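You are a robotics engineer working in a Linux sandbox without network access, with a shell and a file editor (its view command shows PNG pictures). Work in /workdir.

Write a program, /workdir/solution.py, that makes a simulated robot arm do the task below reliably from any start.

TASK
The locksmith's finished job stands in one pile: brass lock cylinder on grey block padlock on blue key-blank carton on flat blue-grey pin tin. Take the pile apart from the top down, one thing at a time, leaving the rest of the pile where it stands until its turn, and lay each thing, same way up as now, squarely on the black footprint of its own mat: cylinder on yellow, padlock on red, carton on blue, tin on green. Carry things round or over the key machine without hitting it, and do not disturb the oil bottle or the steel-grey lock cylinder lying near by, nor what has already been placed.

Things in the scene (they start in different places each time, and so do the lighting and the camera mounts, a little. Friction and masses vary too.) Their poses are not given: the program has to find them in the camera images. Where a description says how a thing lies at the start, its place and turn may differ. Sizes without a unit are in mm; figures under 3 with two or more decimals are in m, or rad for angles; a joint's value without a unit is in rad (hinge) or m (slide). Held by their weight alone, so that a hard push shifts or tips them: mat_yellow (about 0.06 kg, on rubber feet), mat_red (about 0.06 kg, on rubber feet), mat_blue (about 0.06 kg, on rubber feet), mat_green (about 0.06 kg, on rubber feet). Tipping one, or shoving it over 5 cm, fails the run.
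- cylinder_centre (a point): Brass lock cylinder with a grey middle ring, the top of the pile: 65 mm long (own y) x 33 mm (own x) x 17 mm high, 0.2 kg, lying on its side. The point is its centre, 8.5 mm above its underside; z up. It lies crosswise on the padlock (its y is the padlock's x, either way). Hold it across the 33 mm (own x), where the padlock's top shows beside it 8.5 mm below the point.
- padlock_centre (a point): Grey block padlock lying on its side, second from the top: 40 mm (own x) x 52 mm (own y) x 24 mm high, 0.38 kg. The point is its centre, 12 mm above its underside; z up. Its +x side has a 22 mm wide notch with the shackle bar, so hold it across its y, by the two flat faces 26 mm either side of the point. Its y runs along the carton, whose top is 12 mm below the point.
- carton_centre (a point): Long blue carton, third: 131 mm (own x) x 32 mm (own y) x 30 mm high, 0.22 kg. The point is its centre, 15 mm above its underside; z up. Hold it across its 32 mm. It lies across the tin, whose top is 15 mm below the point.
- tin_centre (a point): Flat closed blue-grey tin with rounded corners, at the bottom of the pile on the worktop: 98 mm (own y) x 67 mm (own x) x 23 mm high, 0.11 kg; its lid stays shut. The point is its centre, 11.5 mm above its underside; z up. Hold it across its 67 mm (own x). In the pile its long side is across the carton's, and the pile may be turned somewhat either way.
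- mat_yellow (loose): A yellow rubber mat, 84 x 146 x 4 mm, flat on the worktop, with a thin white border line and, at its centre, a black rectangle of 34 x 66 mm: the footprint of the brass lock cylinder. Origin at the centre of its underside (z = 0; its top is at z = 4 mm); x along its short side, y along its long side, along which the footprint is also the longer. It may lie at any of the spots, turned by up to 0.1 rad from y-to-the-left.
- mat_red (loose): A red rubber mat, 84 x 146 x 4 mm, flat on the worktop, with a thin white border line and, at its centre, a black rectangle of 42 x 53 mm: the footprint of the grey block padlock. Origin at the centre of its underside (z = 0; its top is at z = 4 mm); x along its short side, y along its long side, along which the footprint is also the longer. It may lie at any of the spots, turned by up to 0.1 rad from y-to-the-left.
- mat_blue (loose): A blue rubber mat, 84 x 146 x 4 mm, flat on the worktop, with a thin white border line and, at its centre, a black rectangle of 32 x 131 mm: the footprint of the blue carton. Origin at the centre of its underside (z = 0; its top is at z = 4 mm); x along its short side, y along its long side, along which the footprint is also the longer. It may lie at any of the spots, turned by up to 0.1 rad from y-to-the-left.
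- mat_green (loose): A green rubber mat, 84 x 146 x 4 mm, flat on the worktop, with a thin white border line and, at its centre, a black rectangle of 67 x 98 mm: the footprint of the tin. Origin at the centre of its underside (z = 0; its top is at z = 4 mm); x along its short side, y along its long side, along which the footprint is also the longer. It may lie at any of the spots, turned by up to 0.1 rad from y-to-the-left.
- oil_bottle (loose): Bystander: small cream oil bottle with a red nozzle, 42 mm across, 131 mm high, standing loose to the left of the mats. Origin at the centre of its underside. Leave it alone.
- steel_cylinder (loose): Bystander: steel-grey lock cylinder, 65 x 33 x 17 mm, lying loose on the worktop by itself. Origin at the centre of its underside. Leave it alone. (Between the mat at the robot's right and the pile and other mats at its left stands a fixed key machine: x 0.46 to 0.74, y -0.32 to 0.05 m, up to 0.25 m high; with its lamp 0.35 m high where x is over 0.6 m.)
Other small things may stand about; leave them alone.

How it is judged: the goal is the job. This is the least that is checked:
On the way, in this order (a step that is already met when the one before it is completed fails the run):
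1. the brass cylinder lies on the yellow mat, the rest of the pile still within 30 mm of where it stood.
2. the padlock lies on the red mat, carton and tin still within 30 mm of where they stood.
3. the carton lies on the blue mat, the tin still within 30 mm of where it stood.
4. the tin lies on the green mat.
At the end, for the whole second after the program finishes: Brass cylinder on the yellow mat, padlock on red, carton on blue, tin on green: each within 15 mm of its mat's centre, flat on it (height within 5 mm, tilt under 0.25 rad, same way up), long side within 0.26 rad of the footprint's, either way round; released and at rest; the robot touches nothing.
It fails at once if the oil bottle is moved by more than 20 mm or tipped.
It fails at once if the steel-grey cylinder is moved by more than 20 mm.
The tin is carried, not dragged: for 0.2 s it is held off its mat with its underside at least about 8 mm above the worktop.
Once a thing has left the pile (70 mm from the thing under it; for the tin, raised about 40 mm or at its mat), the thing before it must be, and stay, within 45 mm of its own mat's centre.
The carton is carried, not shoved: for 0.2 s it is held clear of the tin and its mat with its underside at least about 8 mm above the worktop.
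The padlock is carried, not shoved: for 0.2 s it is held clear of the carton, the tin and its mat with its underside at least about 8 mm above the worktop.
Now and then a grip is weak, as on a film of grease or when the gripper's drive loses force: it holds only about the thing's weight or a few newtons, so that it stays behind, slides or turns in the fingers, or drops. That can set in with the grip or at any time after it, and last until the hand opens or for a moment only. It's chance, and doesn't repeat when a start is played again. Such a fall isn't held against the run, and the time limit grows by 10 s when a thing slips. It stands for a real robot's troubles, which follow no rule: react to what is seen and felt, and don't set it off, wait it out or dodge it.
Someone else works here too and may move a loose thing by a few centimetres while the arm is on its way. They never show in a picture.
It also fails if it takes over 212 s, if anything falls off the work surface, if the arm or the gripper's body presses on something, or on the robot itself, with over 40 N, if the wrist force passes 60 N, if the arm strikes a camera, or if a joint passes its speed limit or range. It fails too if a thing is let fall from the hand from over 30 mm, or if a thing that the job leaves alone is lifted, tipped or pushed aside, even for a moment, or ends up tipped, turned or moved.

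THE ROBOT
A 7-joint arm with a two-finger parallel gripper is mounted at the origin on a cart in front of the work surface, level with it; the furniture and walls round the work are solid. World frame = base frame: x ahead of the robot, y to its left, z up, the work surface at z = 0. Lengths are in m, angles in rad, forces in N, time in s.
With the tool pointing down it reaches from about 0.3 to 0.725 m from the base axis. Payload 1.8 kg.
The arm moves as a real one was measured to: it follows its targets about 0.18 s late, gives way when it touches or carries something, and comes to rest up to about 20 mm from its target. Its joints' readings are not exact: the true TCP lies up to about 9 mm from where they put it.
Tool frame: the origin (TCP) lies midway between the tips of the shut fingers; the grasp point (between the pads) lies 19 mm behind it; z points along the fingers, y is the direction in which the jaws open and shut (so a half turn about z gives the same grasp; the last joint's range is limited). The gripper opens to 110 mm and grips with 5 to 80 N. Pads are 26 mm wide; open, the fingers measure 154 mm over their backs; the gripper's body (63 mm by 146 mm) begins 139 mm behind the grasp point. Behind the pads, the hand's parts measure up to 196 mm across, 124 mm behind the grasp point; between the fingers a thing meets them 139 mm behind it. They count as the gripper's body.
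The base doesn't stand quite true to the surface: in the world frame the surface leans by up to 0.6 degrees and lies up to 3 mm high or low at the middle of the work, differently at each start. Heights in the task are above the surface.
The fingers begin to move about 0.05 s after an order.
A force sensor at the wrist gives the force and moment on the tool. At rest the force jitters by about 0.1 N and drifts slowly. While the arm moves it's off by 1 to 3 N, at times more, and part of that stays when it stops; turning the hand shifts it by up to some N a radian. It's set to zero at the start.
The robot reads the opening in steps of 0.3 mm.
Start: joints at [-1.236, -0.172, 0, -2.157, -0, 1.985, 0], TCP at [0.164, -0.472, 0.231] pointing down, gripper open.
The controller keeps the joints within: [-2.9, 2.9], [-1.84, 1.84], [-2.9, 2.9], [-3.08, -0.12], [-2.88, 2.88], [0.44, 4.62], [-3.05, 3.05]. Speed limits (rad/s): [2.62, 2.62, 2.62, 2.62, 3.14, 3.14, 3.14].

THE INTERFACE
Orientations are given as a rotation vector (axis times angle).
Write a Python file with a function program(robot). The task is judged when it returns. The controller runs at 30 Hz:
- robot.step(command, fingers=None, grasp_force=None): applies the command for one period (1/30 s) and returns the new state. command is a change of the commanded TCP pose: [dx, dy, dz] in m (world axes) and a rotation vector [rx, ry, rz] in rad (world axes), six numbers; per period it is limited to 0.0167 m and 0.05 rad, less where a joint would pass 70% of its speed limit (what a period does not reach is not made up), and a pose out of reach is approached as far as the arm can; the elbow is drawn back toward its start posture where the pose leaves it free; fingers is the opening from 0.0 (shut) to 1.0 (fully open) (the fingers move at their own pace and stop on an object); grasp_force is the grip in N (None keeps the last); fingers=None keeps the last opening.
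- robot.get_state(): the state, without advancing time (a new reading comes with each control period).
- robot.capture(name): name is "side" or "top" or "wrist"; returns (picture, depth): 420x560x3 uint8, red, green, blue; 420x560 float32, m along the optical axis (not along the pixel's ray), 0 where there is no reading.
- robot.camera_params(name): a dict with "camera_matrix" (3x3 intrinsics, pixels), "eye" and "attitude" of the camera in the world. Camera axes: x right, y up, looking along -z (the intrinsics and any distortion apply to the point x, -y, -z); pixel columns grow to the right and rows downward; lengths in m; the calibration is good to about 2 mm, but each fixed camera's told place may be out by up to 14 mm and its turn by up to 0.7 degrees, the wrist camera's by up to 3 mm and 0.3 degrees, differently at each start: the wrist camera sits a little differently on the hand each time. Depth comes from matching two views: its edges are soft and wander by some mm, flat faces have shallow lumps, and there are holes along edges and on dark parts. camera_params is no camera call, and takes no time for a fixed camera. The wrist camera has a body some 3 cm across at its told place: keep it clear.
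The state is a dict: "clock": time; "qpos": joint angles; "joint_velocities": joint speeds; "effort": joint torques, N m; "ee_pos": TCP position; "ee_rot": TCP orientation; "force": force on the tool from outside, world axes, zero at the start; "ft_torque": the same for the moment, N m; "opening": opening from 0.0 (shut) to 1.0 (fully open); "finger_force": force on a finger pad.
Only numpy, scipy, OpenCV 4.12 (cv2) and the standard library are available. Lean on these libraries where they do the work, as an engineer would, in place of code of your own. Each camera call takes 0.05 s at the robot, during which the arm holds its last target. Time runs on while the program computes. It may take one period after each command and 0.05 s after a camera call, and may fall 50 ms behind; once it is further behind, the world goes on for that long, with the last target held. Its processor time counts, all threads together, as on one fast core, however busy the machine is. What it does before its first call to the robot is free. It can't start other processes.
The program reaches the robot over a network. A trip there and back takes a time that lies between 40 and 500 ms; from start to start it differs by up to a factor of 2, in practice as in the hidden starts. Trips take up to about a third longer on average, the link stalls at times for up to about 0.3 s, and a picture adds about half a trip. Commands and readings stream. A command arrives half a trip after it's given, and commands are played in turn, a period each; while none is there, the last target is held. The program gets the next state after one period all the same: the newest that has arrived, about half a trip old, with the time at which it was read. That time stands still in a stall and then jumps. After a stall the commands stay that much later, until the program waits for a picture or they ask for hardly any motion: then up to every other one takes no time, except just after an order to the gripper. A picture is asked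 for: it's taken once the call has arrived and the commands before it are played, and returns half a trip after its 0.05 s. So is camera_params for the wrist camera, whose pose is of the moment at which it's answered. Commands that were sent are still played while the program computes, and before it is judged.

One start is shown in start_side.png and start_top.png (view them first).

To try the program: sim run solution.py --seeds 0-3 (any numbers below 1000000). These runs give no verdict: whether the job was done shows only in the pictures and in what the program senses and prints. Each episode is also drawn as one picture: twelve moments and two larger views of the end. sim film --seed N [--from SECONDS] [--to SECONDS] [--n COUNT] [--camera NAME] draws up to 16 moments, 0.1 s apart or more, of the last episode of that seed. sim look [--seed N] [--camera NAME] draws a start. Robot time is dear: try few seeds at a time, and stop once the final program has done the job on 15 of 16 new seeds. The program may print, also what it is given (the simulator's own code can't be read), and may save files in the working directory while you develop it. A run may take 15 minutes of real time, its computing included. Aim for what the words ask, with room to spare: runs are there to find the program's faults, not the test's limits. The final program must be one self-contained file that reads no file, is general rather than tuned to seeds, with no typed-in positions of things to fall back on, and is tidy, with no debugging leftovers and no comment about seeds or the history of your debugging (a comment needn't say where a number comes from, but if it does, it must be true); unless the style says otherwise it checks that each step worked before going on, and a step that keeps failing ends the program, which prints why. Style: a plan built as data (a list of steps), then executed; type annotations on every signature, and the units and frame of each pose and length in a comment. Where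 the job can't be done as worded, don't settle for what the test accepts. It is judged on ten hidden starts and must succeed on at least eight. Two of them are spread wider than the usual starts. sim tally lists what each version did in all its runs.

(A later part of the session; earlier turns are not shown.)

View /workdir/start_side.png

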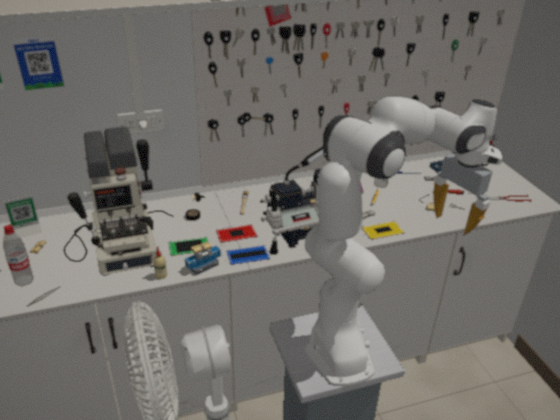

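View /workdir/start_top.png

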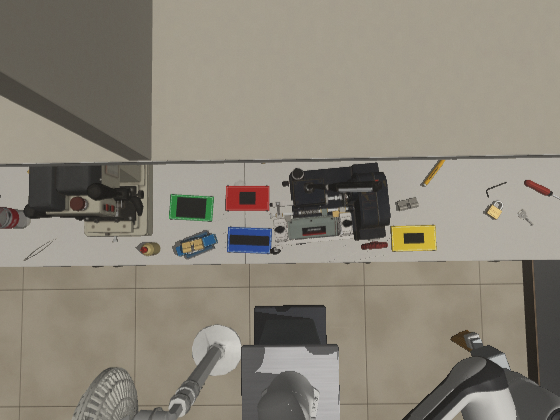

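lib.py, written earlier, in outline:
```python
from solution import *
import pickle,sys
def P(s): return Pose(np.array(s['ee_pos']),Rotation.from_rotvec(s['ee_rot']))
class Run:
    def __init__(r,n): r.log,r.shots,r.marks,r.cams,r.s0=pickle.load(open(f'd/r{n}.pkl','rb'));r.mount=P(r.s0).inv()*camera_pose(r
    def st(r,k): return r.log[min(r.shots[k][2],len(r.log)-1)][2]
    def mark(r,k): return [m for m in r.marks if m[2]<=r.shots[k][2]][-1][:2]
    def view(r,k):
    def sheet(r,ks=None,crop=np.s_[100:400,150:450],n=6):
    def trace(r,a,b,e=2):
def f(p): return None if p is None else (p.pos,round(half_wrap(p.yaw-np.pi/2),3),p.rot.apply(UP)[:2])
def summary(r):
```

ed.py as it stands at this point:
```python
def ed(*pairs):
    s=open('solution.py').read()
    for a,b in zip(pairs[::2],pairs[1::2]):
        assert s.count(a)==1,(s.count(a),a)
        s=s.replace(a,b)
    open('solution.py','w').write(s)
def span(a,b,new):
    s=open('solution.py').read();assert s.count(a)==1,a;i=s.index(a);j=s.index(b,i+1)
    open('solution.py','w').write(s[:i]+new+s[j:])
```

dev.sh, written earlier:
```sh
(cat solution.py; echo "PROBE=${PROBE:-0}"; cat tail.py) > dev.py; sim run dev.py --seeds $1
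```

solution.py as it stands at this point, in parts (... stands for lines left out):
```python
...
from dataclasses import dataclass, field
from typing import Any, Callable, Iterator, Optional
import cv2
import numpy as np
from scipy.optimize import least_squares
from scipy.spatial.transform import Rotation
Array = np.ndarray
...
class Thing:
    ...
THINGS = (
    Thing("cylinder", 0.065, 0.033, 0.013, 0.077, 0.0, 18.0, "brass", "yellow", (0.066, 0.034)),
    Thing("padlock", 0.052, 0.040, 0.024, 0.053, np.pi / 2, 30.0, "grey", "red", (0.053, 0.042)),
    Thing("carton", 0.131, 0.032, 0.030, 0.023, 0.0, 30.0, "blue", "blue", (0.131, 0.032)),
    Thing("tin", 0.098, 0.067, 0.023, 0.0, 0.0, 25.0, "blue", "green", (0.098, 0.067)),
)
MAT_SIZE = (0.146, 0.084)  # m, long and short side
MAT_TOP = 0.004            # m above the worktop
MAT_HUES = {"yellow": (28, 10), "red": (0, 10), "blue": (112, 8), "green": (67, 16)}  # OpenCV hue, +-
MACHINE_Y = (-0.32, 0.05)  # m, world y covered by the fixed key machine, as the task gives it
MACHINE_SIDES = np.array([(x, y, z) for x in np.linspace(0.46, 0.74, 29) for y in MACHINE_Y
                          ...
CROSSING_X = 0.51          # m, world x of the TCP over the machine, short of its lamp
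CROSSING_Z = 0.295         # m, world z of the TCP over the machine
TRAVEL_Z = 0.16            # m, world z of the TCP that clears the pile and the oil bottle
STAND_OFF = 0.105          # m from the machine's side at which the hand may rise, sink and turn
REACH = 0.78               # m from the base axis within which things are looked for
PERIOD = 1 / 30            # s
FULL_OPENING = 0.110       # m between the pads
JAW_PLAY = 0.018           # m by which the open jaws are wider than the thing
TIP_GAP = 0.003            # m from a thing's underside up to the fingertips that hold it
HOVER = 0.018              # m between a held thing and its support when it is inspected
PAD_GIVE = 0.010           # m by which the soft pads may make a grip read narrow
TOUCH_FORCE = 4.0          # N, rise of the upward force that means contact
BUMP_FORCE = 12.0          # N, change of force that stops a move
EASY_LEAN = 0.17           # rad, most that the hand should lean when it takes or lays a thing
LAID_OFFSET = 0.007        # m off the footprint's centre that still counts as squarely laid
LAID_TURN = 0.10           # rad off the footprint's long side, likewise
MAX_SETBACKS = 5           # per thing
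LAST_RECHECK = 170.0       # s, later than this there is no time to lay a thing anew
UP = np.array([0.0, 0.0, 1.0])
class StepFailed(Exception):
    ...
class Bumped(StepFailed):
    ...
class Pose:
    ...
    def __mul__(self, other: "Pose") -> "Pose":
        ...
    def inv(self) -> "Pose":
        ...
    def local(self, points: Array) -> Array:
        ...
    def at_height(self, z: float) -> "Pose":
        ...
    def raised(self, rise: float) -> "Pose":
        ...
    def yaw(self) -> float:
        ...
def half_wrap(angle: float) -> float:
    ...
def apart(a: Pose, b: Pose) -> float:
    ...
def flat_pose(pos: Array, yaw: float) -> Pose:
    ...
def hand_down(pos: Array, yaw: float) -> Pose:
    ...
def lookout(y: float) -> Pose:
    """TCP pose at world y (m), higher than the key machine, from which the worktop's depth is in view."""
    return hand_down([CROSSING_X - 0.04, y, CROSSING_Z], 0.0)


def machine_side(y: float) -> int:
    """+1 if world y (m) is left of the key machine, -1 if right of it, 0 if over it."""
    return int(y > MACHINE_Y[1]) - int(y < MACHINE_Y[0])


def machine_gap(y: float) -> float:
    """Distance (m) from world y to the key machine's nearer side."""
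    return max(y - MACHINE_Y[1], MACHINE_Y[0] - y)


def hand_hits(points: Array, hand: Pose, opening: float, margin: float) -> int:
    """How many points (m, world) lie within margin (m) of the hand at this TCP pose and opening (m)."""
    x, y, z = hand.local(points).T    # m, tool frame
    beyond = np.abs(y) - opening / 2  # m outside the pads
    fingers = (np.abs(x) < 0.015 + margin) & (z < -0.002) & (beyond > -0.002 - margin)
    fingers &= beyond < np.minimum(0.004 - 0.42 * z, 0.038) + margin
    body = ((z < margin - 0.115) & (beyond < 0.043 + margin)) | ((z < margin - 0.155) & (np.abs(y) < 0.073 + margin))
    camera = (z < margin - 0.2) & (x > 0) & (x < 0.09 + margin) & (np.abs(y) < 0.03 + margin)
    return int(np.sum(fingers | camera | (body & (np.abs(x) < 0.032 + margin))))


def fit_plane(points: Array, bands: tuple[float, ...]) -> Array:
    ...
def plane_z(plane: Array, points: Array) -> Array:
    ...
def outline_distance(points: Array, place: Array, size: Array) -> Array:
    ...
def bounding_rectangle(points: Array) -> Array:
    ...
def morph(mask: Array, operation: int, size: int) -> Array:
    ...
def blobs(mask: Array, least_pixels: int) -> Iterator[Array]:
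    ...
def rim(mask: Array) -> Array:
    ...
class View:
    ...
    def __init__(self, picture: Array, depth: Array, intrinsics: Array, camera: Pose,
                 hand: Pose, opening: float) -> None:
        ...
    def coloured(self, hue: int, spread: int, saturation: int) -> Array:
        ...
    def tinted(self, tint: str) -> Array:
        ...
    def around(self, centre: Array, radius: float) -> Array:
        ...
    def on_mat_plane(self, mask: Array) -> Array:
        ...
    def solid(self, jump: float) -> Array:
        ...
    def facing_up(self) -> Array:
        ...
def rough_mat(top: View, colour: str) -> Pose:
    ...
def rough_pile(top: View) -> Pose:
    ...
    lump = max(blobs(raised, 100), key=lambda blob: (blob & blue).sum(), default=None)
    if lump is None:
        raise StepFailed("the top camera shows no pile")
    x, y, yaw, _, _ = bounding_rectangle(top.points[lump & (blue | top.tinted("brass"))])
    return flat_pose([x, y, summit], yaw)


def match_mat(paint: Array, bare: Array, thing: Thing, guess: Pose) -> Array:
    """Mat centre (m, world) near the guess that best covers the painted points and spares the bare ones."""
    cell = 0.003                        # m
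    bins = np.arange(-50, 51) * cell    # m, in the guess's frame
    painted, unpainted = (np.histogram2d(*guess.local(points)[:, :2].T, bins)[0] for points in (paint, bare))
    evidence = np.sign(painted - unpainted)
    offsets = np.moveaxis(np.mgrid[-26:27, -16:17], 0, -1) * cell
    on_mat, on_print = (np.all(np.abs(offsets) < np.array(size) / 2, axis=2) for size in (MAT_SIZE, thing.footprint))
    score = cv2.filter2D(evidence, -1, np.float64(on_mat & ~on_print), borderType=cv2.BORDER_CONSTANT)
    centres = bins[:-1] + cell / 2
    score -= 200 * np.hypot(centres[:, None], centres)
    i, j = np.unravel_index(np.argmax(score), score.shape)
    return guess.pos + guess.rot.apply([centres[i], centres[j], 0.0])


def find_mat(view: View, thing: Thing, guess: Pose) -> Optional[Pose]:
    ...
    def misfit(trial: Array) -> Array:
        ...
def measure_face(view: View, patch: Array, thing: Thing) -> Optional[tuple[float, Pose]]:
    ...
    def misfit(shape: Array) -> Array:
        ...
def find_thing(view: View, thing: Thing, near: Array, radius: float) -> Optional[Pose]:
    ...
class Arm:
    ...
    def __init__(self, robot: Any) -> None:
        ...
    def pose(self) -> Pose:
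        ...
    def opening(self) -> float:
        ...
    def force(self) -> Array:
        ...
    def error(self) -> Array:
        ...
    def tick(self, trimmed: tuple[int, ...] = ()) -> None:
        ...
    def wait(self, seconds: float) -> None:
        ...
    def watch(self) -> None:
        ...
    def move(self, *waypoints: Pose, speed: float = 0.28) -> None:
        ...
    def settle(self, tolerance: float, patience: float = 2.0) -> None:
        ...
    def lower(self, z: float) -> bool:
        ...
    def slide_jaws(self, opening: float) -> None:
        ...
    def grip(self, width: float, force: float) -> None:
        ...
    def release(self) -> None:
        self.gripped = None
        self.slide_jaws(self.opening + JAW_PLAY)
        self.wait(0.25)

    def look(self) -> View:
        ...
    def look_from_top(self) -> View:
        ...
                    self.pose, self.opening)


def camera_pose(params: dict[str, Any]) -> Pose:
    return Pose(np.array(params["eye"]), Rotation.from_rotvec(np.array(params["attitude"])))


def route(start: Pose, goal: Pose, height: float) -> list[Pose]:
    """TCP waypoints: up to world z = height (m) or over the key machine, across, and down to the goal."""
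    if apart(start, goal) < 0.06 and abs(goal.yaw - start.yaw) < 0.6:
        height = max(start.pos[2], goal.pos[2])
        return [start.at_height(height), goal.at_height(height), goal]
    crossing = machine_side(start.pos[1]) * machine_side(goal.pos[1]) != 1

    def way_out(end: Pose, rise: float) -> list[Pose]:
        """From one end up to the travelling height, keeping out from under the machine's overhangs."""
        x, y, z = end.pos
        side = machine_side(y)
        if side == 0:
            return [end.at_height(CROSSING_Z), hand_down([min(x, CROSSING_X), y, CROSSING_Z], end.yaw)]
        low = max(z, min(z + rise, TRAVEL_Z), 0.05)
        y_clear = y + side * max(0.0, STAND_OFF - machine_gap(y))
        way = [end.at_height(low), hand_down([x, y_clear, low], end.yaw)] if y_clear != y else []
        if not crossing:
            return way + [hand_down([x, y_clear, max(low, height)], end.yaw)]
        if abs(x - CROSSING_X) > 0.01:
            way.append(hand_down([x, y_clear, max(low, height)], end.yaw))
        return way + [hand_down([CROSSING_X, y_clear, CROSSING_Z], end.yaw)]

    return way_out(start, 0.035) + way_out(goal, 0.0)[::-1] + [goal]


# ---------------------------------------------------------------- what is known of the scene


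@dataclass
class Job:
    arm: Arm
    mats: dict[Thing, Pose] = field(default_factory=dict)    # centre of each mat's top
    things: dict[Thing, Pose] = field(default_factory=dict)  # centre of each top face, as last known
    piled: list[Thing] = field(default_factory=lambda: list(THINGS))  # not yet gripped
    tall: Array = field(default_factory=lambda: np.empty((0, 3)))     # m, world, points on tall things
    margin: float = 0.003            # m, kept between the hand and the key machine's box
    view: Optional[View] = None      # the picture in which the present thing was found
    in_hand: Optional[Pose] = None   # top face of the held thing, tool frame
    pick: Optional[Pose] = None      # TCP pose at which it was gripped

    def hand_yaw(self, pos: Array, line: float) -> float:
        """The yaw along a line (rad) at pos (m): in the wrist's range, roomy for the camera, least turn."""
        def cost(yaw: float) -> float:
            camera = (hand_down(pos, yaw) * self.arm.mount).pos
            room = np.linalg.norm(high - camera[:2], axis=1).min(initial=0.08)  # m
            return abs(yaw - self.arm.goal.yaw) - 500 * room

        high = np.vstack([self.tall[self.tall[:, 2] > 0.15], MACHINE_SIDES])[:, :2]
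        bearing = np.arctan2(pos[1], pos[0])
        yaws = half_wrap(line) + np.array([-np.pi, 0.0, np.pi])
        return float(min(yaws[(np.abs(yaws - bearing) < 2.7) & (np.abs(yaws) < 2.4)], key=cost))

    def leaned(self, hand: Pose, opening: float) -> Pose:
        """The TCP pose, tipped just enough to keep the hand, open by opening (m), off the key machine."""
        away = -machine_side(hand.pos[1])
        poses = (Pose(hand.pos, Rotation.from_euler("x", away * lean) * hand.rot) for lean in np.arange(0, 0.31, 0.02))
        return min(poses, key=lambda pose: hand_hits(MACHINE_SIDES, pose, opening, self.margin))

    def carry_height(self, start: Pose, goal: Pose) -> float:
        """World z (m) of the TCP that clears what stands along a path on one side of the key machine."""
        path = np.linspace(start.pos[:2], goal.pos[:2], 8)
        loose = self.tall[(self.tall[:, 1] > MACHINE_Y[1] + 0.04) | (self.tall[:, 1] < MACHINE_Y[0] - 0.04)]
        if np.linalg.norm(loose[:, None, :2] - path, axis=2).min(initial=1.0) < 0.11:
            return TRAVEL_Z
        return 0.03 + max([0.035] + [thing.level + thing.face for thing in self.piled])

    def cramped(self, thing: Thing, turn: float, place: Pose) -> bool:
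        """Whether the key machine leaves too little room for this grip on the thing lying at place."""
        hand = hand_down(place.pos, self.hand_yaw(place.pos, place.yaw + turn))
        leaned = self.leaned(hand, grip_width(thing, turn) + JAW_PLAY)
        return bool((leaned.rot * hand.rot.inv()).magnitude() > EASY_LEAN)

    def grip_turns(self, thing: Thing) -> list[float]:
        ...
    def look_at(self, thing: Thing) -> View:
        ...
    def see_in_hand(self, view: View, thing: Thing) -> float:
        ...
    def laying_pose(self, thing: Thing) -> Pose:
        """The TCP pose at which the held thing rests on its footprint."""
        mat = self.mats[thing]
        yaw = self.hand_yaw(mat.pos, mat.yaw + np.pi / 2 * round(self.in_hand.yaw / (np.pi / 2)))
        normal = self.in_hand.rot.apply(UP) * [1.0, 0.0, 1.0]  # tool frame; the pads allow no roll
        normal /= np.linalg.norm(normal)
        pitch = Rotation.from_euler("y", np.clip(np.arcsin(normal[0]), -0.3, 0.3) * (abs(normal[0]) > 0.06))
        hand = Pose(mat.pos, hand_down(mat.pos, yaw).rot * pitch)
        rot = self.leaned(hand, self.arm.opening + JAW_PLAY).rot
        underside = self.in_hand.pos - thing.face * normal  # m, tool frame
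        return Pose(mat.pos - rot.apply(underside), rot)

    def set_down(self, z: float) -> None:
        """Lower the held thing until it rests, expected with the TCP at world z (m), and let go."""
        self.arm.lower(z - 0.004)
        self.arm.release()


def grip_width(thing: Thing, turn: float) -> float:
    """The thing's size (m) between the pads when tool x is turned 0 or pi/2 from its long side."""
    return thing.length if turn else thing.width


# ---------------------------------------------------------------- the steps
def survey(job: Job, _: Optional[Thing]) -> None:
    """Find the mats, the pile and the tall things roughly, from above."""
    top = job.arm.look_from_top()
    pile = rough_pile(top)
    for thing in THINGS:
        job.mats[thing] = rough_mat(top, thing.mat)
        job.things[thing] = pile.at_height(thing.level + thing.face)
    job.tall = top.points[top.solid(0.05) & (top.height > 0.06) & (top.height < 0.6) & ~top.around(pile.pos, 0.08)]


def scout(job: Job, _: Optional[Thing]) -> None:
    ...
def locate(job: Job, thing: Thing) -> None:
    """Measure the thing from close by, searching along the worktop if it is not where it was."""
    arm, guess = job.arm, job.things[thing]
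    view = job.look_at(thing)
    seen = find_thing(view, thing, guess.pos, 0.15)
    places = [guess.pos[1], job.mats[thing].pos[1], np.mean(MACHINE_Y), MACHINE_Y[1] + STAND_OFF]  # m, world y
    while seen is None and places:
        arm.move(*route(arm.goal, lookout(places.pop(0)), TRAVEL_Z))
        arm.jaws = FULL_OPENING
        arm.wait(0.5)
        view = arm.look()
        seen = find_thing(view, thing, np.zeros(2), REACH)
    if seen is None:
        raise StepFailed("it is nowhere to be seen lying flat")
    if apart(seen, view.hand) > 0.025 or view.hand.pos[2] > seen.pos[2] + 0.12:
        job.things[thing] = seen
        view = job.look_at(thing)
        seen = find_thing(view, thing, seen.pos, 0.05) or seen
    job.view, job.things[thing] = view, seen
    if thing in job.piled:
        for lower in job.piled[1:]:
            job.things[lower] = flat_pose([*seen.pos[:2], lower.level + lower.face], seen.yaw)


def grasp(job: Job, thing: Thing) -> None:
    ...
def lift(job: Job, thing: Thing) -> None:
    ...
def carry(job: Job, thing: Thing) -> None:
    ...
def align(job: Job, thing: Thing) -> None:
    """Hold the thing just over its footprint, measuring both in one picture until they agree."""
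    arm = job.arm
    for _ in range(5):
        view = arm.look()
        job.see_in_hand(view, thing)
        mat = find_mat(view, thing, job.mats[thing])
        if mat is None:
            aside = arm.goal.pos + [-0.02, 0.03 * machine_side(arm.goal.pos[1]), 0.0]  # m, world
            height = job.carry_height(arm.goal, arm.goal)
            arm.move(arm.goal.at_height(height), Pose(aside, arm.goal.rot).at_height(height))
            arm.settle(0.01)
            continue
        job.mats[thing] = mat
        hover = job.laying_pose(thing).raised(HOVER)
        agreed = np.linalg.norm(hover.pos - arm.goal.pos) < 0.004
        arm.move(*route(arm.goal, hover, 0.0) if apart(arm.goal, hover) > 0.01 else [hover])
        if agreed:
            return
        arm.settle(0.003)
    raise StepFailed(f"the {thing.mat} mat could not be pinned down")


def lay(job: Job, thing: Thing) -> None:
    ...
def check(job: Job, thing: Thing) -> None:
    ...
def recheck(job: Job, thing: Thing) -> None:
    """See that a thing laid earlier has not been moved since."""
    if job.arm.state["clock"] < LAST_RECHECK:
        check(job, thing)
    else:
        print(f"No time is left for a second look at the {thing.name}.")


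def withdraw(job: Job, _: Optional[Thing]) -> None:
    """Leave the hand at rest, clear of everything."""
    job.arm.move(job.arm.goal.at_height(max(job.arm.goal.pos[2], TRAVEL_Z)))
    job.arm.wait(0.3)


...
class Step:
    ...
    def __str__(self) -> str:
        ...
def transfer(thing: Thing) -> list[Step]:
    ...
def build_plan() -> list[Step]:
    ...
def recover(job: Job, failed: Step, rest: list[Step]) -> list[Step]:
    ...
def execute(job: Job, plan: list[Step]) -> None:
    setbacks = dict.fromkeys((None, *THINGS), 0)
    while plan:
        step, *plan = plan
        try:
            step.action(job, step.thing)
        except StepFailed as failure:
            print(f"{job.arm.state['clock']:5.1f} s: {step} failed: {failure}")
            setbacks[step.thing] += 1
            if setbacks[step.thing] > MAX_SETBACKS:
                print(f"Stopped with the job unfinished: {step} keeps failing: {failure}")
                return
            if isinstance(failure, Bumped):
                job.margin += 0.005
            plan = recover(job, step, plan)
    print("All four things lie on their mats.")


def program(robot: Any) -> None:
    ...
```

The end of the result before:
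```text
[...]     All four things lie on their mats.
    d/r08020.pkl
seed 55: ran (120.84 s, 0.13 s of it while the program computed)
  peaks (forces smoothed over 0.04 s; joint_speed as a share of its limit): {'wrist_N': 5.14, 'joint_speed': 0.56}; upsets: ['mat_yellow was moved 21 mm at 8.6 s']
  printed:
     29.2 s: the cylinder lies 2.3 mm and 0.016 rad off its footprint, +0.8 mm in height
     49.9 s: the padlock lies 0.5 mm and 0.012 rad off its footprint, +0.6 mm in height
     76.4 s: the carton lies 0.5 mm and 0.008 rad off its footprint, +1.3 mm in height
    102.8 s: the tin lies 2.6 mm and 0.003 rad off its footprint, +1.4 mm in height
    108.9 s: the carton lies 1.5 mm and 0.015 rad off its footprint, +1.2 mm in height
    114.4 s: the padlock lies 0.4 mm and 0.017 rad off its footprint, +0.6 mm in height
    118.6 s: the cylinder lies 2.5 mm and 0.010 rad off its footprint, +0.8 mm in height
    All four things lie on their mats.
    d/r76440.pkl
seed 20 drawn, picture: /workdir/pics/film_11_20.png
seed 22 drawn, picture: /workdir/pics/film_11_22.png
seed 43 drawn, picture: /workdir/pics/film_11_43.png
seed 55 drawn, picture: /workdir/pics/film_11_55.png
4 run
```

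```bash
cd /workdir; python3 -c "
from lib import *
r=Run('08746');ks=[k for k in range(1,len(r.shots)) if r.mark(k)[1]=='padlock'];r.sheet([0,1,2]+ks[-3:],np.s_[:,:],3);r.trace(53.5,60.5,4)
for n in ('08746','08020','76440','53843'):
  r=Run(n);t=r.view(0);p=t.points[t.solid(.05)&(t.height>.06)&(t.height<.6)];p=p[(p[:,1]>.38)&(p[:,0]>.52)&(p[:,0]<.8)]
  v=r.view(2);sh=np.median([(m.pos-rough_mat(t,h.mat).pos) for h in THINGS if (m:=find_mat(v,h,rough_mat(t,h.mat)))],axis=0);p=p+sh*[1,1,0]
  print(n,sh,[p[m][np.argmin(p[m][:,1])].round(3) for z in np.arange(.05,.55,.1) if (m:=(p[:,2]>z)&(p[:,2]<z+.1)).any()])
"; sim film --seed 43 --from 55 --to 58 --n 2 --camera side
```

View /workdir/m.png

```text
53.58 [625.6 359.3  29.1] [0.008 0.006] [-0.2  0.2 -5.1] cmd 0.0 open 49.8 ff 30.0
53.71 [625.6 359.3  29. ] [0.008 0.006] [-0.7 -0.3 -4.1] cmd 0.0 open 49.8 ff 30.0
53.83 [626.  359.6  28.7] [0.009 0.006] [-0.4  0.  -2.8] cmd 0.0 open 49.8 ff 30.0
53.98 [626.8 360.1  27. ] [0.008 0.006] [-0.1  0.  -2.4] cmd 0.0 open 49.8 ff 30.0
54.11 [627.  360.2  23.8] [0.006 0.005] [-1.1  0.3 -3.4] cmd 0.0 open 49.8 ff 30.0
54.25 [626.8 360.1  19.4] [0.003 0.003] [-1.1  0.2 -3. ] cmd 0.0 open 49.8 ff 30.0
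54.38 [626.3 359.8  15.9] [-0.001  0.001] [-0.4  0.4 -3.3] cmd 0.0 open 49.8 ff 30.0
54.52 [625.6 359.4  12.9] [-0.004 -0.001] [-0.9 -0.1 -3.4] cmd 0.0 open 49.8 ff 30.0
54.65 [624.9 359.   11.1] [-0.006 -0.002] [-0.5  0.  -3.1] cmd 0.0 open 49.8 ff 30.0
54.78 [624.6 358.8  10.2] [-0.007 -0.003] [-1.3 -0.2 -2. ] cmd 0.0 open 49.8 ff 30.0
54.92 [624.7 358.9  10.2] [-0.007 -0.003] [-0.8 -0.1 -2.1] cmd 0.0 open 49.8 ff 30.0
55.05 [625.2 359.2  10.2] [-0.005 -0.002] [-1.1 -0.3 -1.8] cmd 0.0 open 49.8 ff 30.0
55.18 [626.  359.6  10.2] [-0.003 -0.   ] [-1.4 -0.2 -1.4] cmd 0.0 open 49.8 ff 30.0
55.32 [626.8 359.8  10.2] [-0.001  0.001] [-1.6 -0.4 -0.7] cmd 53.1 open 49.8 ff 30.0
55.45 [627.2 359.9  10.2] [-0.     0.001] [-1.3 -0.   0.1] cmd 59.6 open 49.8 ff 30.0
55.58 [628.1 360.2  10.4] [0.002 0.003] [-0.2 -0.4 -0.1] cmd 66.2 open 55.0 ff 0.0
55.72 [629.1 360.3  10.7] [0.004 0.004] [-0.8  0.   0.1] cmd 67.8 open 61.4 ff 0.0
55.84 [629.3 360.1  10.7] [0.005 0.004] [-0.7  0.2 -0.1] cmd 67.8 open 66.9 ff 0.0
55.98 [629.3 360.1  10.7] [0.005 0.004] [-0.7  0.1 -0. ] cmd 67.8 open 67.8 ff 0.0
56.11 [629.3 360.1  10.7] [0.005 0.004] [-0.7 -0.  -0. ] cmd 67.8 open 67.8 ff 0.0
56.25 [630.3 360.6  11.7] [0.007 0.005] [-1.4  0.1 -0.7] cmd 67.8 open 67.8 ff 0.0
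56.37 [635.  363.3  18.5] [0.017 0.011] [-0.5  0.8 -1.3] cmd 67.8 open 67.8 ff 0.0
56.52 [631.5 360.3  30.5] [ 0.003 -0.001] [  3.1   3.9 -23.5] cmd 67.8 open 67.8 ff 0.0
56.64 [625.  356.5  32.2] [-0.019 -0.013] [  8.1   7.7 -37.2] cmd 67.8 open 67.8 ff 0.0
56.78 [620.7 353.2  32.7] [-0.034 -0.026] [ -1.3  -0.5 -22.8] cmd 67.8 open 67.8 ff 0.0
56.92 [623.1 354.4  30.7] [-0.025 -0.022] [-1.   0.9  1.9] cmd 67.8 open 67.8 ff 0.0
57.05 [630.5 358.8  25.7] [-0.002 -0.008] [-0.8  0.1 -0.6] cmd 67.8 open 67.8 ff 0.0
57.18 [631.5 359.4  21.4] [ 0.001 -0.007] [-0.3  0.  -0.6] cmd 67.8 open 67.8 ff 0.0
57.31 [631.7 359.5  20.6] [ 0.001 -0.007] [-0.7  0.1  0. ] cmd 67.8 open 67.8 ff 0.0
57.45 [631.9 359.7  20.7] [ 0.002 -0.006] [-0.8 -0.  -0.3] cmd 67.8 open 67.8 ff 0.0
57.58 [631.9 359.7  20.7] [ 0.002 -0.006] [-0.7 -0.2 -0.1] cmd 67.8 open 67.8 ff 0.0
57.72 [631.9 359.7  20.7] [ 0.002 -0.006] [-0.9 -0.  -0.1] cmd 67.8 open 67.8 ff 0.0
57.85 [632.1 359.7  20.9] [ 0.002 -0.006] [-0.7 -0.2 -0.9] cmd 67.8 open 67.8 ff 0.0
57.98 [635.2 361.5  27.4] [ 0.011 -0.001] [-1.2  0.2 -2.8] cmd 67.8 open 67.8 ff 0.0
58.11 [631.  358.4  31.3] [-0.002 -0.012] [  5.2   5.  -25.9] cmd 67.8 open 67.8 ff 0.0
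58.24 [625.4 355.   32.6] [-0.021 -0.024] [  6.5   5.4 -33.2] cmd 67.8 open 67.8 ff 0.0
58.38 [622.2 352.7  32.3] [-0.029 -0.032] [ -3.5  -1.6 -10.1] cmd 67.8 open 67.8 ff 0.0
58.51 [626.8 355.4  30.1] [-0.016 -0.024] [-0.8  0.7  0.2] cmd 67.8 open 67.8 ff 0.0
58.65 [630.8 357.8  24.8] [-0.005 -0.018] [-0.1  0.3 -0.1] cmd 67.8 open 67.8 ff 0.0
58.78 [631.1 358.   21.8] [-0.005 -0.017] [-0.2  0.2 -0.6] cmd 67.8 open 67.8 ff 0.0
58.92 [631.2 358.1  21.5] [-0.004 -0.017] [-0.6  0.3 -0.2] cmd 67.8 open 67.8 ff 0.0
59.04 [631.3 358.1  21.6] [-0.004 -0.017] [-0.7  0.2  0.1] cmd 67.8 open 67.8 ff 0.0
59.17 [631.3 358.2  21.6] [-0.004 -0.017] [-0.6  0.5  0.1] cmd 67.8 open 67.8 ff 0.0
59.32 [631.3 358.2  21.6] [-0.004 -0.017] [-0.6  0.5 -0.1] cmd 67.8 open 67.8 ff 0.0
59.44 [631.9 358.5  22.3] [-0.003 -0.016] [-0.9  0.1 -1.4] cmd 67.8 open 67.8 ff 0.0
59.58 [634.9 359.6  30.9] [ 0.005 -0.015] [  0.    1.9 -12.6] cmd 67.8 open 67.8 ff 0.0
59.71 [629.7 356.5  32.3] [-0.012 -0.025] [  6.6   5.5 -28.1] cmd 67.8 open 67.8 ff 0.0
59.85 [624.2 353.1  33.6] [-0.03  -0.038] [  5.9   5.3 -33.7] cmd 67.8 open 67.8 ff 0.0
59.98 [622.3 351.8  33. ] [-0.035 -0.042] [ -2.6  -0.9 -12.4] cmd 67.8 open 67.8 ff 0.0
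60.11 [626.  354.1  30.9] [-0.024 -0.035] [-0.4  0.6  1.3] cmd 67.8 open 67.8 ff 0.0
60.25 [629.6 356.3  25.9] [-0.015 -0.03 ] [-1.   0.  -0.6] cmd 67.8 open 67.8 ff 0.0
60.38 [629.8 356.4  23. ] [-0.015 -0.03 ] [-0.6 -0.1 -0.5] cmd 67.8 open 67.8 ff 0.0
08746 [ 0.0164 -0.0115  0.0051] [array([0.619, 0.437, 0.149]), array([0.609, 0.436, 0.151]), array([0.628, 0.426, 0.289]), array([0.624, 0.417, 0.443]), array([0.63 , 0.419, 0.454])]
08020 [ 0.0061  0.005  -0.0009] [array([0.614, 0.434, 0.064]), array([0.626, 0.452, 0.153]), array([0.62 , 0.424, 0.281]), array([0.615, 0.421, 0.423]), array([0.611, 0.433, 0.451])]
76440 [ 0.0159 -0.0131  0.0032] [array([0.647, 0.428, 0.128]), array([0.737, 0.454, 0.179]), array([0.639, 0.422, 0.285]), array([0.619, 0.417, 0.43 ]), array([0.629, 0.433, 0.45 ])]
53843 [ 0.0114 -0.0013  0.0006] [array([0.612, 0.438, 0.138]), array([0.635, 0.459, 0.15 ]), array([0.632, 0.428, 0.286]), array([0.634, 0.422, 0.437]), array([0.632, 0.428, 0.451])]
picture: /workdir/pics/part_1_43.png
```

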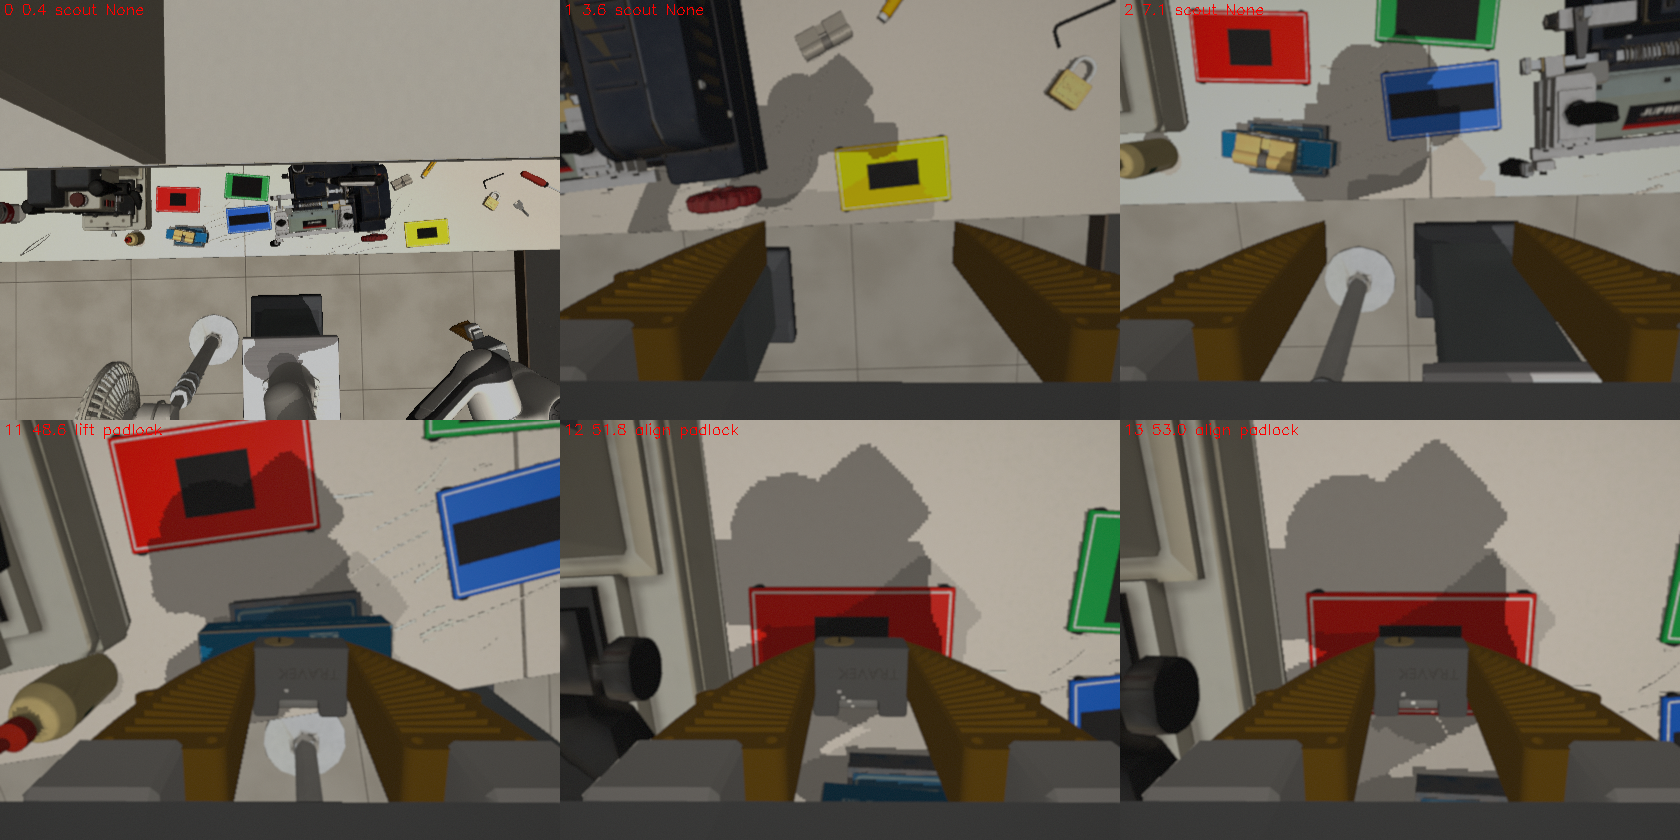

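```bash
cd /workdir; python3 - <<'E'
from ed import *
import re,textwrap
s=open('solution.py').read()
i=s.index('def route(');j=s.index('# ---------------------------------------------------------------- what is known')
body=s[i:j].rstrip()+'\n\n';s=s[:i]+s[j:]
body=body.replace('def route(start','def route(self, start').replace('''        y_clear = y + side * max(0.0, STAND_OFF - machine_gap(y))
''','''        y_clear = self.roomy_y(y)
''').replace("out from under the machine's overhangs","out from under overhangs").replace('''        side = machine_side(y)
        if side == 0:''','''        if machine_side(y) == 0:''')
new='''    def roomy_y(self, y: float) -> float:
        """The world y (m) nearest to this one at which the hand has room to rise, sink and turn."""
        side = machine_side(y)
        if side == 0:
            return y
        inner = side * MACHINE_Y[side > 0] + STAND_OFF  # m, counted away from the key machine
        high = side * self.tall[self.tall[:, 2] > TRAVEL_Z, 1]
        outer = high[high > inner].min(initial=np.inf) - STAND_OFF
        return side * max(inner, min(side * y, outer))

'''
s=s.replace('    def cramped(',new+textwrap.indent(body,'    ')+'    def cramped(')
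k=s.index('def grip_width')
s=re.sub(r'\*route\(','*self.route(',s[:k])+re.sub(r'\*route\(','*job.route(',s[k:])
open('solution.py','w').write(s)
span('def machine_gap','def hand_hits','')
span('    def leaned(','    def roomy_y','''    def leaned(self, hand: Pose, opening: float) -> Pose:
        """The TCP pose, tipped sideways just enough to keep the hand, open by opening (m), off obstacles."""
        near = self.obstacles[np.linalg.norm(self.obstacles[:, :2] - hand.pos[:2], axis=1) < 0.16]
        leans = sorted(np.linspace(-0.3, 0.3, 31), key=abs)
        poses = (Pose(hand.pos, Rotation.from_euler("x", lean) * hand.rot) for lean in leans)
        return min(poses, key=lambda pose: hand_hits(near, pose, opening, self.margin))

    def carry_height(self, start: Pose, goal: Pose) -> float:
        """World z (m) of the TCP that clears what stands along a path on one side of the key machine."""
        path = np.linspace(start.pos[:2], goal.pos[:2], 8)
        path[:, 1] = [self.roomy_y(y) for y in path[:, 1]]
        if np.linalg.norm(self.tall[:, None, :2] - path, axis=2).min(initial=1.0) < 0.1:
            return TRAVEL_Z
        return 0.03 + max([0.035] + [thing.level + thing.face for thing in self.piled])

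''')
ed('''        high = np.vstack([self.tall[self.tall[:, 2] > 0.15], MACHINE_SIDES])[:, :2]''','''        high = self.obstacles[self.obstacles[:, 2] > 0.2, :2]''',
'''# m, world, points on tall things''','''# m, world, points filling tall bystanders''',
"kept between the hand and the key machine's box","kept between the hand and obstacles",
'''    def hand_yaw(''','''    @property
    def obstacles(self) -> Array:
        """Points (m, world) that the hand must keep off."""
        return np.vstack([MACHINE_SIDES, self.tall])

    def hand_yaw(''',
'''    return int(np.sum(fingers | camera |''','''    wrist = (z < margin - 0.23) & (np.hypot(x, y) < 0.055 + margin)
    return int(np.sum(fingers | camera | wrist |''',
'''    job.tall = top.points[top.solid(0.05) & (top.height > 0.06) & (top.height < 0.6) & ~top.around(pile.pos, 0.08)]
''','''    job.tall = tall_bystanders(top, pile, list(job.mats.values()))
''',
'''def match_mat(''','''def tall_bystanders(top: View, pile: Pose, mats: list[Pose]) -> Array:
    """Grid points (m, world) filling the tall things near the work, other than the pile and the key machine."""
    cell = 0.01  # m
    y = top.points[..., 1]
    mask = np.any([top.around(place.pos, 0.18) for place in (pile, *mats)], axis=0) & ~top.around(pile.pos, 0.08)
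    mask &= top.solid(0.05) & (top.height > 0.06) & (top.height < 0.6)
    mask &= (y < MACHINE_Y[0] - 0.05) | (y > MACHINE_Y[1] + 0.05)
    mask = np.any([np.zeros_like(mask), *blobs(mask, 5)], axis=0)
    heights = np.zeros((300, 300), np.float32)  # m, centred on the base axis
    np.maximum.at(heights, tuple(np.rint(top.points[mask][:, :2] / cell).astype(int).T + 150), top.height[mask])
    filled = cv2.dilate(heights, np.ones((3, 3), np.uint8))[..., None] > np.arange(60) * cell
    return (np.argwhere(filled) - [150, 150, -1]) * cell


def match_mat(''',
'CROSSING_X - 0.04, y','CROSSING_X, y',
'lookout(places.pop(0))','lookout(job.roomy_y(places.pop(0)))',
'self.slide_jaws(self.opening + JAW_PLAY)','self.slide_jaws(self.opening + PAD_GIVE / 2 + JAW_PLAY)',
'self.leaned(hand, self.arm.opening + JAW_PLAY)','self.leaned(hand, self.arm.opening + PAD_GIVE / 2 + JAW_PLAY)',
'''            if isinstance(failure, Bumped):
                job.margin += 0.005
            plan = recover(job, step, plan)''','''            plan = recover(job, step, plan)
            if isinstance(failure, Bumped):
                plan.insert(0, Step(give_way))''',
'''def withdraw(''','''def give_way(job: Job, _: Optional[Thing]) -> None:
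    """After a bump, lean the hand off the obstacles and keep further from them from now on."""
    arm = job.arm
    job.margin += 0.006
    arm.move(job.leaned(hand_down(arm.goal.pos, arm.goal.yaw), arm.opening))


def withdraw(''',
'''            aside = arm.goal.pos + [-0.02, 0.03 * machine_side(arm.goal.pos[1]), 0.0]  # m, world
            height = job.carry_height(arm.goal, arm.goal)
            arm.move(arm.goal.at_height(height), Pose(aside, arm.goal.rot).at_height(height))
''','''            x, y, _ = arm.goal.pos
            height = job.carry_height(arm.goal, arm.goal)
            aside = hand_down([x - 0.02, job.roomy_y(y - 0.03 * np.sin(arm.goal.yaw)), height], arm.goal.yaw)
            arm.move(*job.route(arm.goal, aside, height))
''')
E
cat > t1.py <<'E'
from lib import *
import glob,time
for fn in sorted(glob.glob('d/r*.pkl')):
  r=Run(fn[3:8]);t=r.view(0);t0=time.process_time();p=rough_pile(t);M={h:rough_mat(t,h.mat) for h in THINGS};T=tall_bystanders(t,p,list(M.values()))
  j=Job(None,tall=T);print(fn,len(T),round(time.process_time()-t0,2),[round(j.roomy_y(y),3) for y in(.5,.06,-.33,-.7)],T[T[:,1]>0].min(0) if (T[:,1]>0).any() else '',(T[:,1]<0).sum())
E
python3 t1.py; bash dev.sh 43,25,48,49
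```

```text
d/r08020.pkl 5962 0.05 [np.float64(0.305), 0.155, -0.425, -0.7] [0.45 0.41 0.01] 0
d/r08746.pkl 7694 0.05 [np.float64(0.315), 0.155, -0.425, -0.7] [0.46 0.42 0.01] 0
d/r32801.pkl 2101 0.05 [np.float64(0.305), 0.155, -0.425, -0.7] [0.43 0.41 0.01] 0
d/r53278.pkl 1685 0.05 [np.float64(0.315), 0.155, -0.425, -0.7] [0.5  0.42 0.01] 0
d/r53843.pkl 4067 0.05 [np.float64(0.305), 0.155, -0.425, -0.7] [0.43 0.41 0.01] 0
d/r76440.pkl 6059 0.05 [np.float64(0.315), 0.155, -0.425, -0.7] [0.44 0.42 0.01] 0
d/r90110.pkl 3208 0.05 [np.float64(0.305), 0.155, -0.425, -0.7] [0.47 0.41 0.01] 0
seed 43: ran (129.45 s, 0.1 s of it while the program computed)
  peaks (forces smoothed over 0.04 s; joint_speed as a share of its limit): {'wrist_N': 4.62, 'joint_speed': 0.48}
  printed:
     34.1 s: the cylinder lies 1.8 mm and 0.018 rad off its footprint, +0.8 mm in height
     65.5 s: the padlock lies 0.8 mm and 0.018 rad off its footprint, +0.7 mm in height
     89.7 s: the carton lies 1.7 mm and 0.003 rad off its footprint, +1.3 mm in height
    111.5 s: the tin lies 0.8 mm and 0.002 rad off its footprint, +1.4 mm in height
    113.5 s: the carton lies 2.5 mm and 0.012 rad off its footprint, +1.2 mm in height
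    120.2 s: the padlock lies 0.7 mm and 0.028 rad off its footprint, +0.7 mm in height
    127.2 s: the cylinder lies 1.9 mm and 0.007 rad off its footprint, +0.7 mm in height
    All four things lie on their mats.
    d/r08746.pkl
seed 25: ran (116.72 s, 0.09 s of it while the program computed)
  peaks (forces smoothed over 0.04 s; joint_speed as a share of its limit): {'wrist_N': 5.31, 'joint_speed': 0.54}
  printed:
     31.4 s: the cylinder lies 1.6 mm and 0.010 rad off its footprint, +0.9 mm in height
     51.1 s: the padlock lies 1.0 mm and 0.004 rad off its footprint, +0.8 mm in height
     77.5 s: the carton lies 0.9 mm and 0.002 rad off its footprint, +1.5 mm in height
     99.6 s: the tin lies 1.5 mm and 0.010 rad off its footprint, +1.5 mm in height
    106.2 s: the carton lies 1.8 mm and 0.006 rad off its footprint, +1.5 mm in height
    111.8 s: the padlock lies 0.8 mm and 0.005 rad off its footprint, +0.9 mm in height
    114.5 s: the cylinder lies 2.0 mm and 0.011 rad off its footprint, +0.9 mm in height
    All four things lie on their mats.
    d/r27592.pkl
seed 48: ran (112.31 s, 0.12 s of it while the program computed)
  peaks (forces smoothed over 0.04 s; joint_speed as a share of its limit): {'wrist_N': 5.38, 'joint_speed': 0.5}; upsets: ['mat_yellow was moved 16 mm at 8.2 s']
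  printed:
     26.4 s: the cylinder lies 1.0 mm and 0.002 rad off its footprint, +0.8 mm in height
     47.7 s: the padlock lies 0.9 mm and 0.008 rad off its footprint, +0.6 mm in height
     70.4 s: the carton lies 0.6 mm and 0.001 rad off its footprint, +1.3 mm in height
     95.2 s: the tin lies 0.9 mm and 0.006 rad off its footprint, +1.4 mm in height
    102.1 s: the carton lies 0.5 mm and 0.008 rad off its footprint, +1.3 mm in height
    105.8 s: the padlock lies 1.0 mm and 0.005 rad off its footprint, +0.6 mm in height
    110.1 s: the cylinder lies 1.2 mm and 0.004 rad off its footprint, +0.8 mm in height
    All four things lie on their mats.
    d/r91140.pkl
seed 49: ran (146.28 s, 0.32 s of it while the program computed)
  peaks (forces smoothed over 0.04 s; joint_speed as a share of its limit): {'wrist_N': 6.09, 'joint_speed': 0.53}; upsets: ['mat_yellow was moved 26 mm at 31.7 s']
  printed:
     19.9 s: carry cylinder failed: it slipped out of the fingers
     44.0 s: the cylinder lies 0.8 mm and 0.005 rad off its footprint, +0.6 mm in height
     74.1 s: the padlock lies 0.8 mm and 0.008 rad off its footprint, +0.6 mm in height
    103.1 s: the carton lies 1.7 mm and 0.000 rad off its footprint, +1.3 mm in height
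    127.9 s: the tin lies 2.4 mm and 0.012 rad off its footprint, +1.4 mm in height
    133.0 s: the carton lies 1.5 mm and 0.003 rad off its footprint, +1.3 mm in height
    138.5 s: the padlock lies 0.7 mm and 0.005 rad off its footprint, +0.6 mm in height
    144.0 s: the cylinder lies 0.7 mm and 0.012 rad off its footprint, +0.7 mm in height
    All four things lie on their mats.
    d/r48894.pkl
seed 25 drawn, picture: /workdir/pics/film_15_25.png
seed 43 drawn, picture: /workdir/pics/film_15_43.png
seed 48 drawn, picture: /workdir/pics/film_15_48.png
seed 49 drawn, picture: /workdir/pics/film_15_49.png
4 run
```

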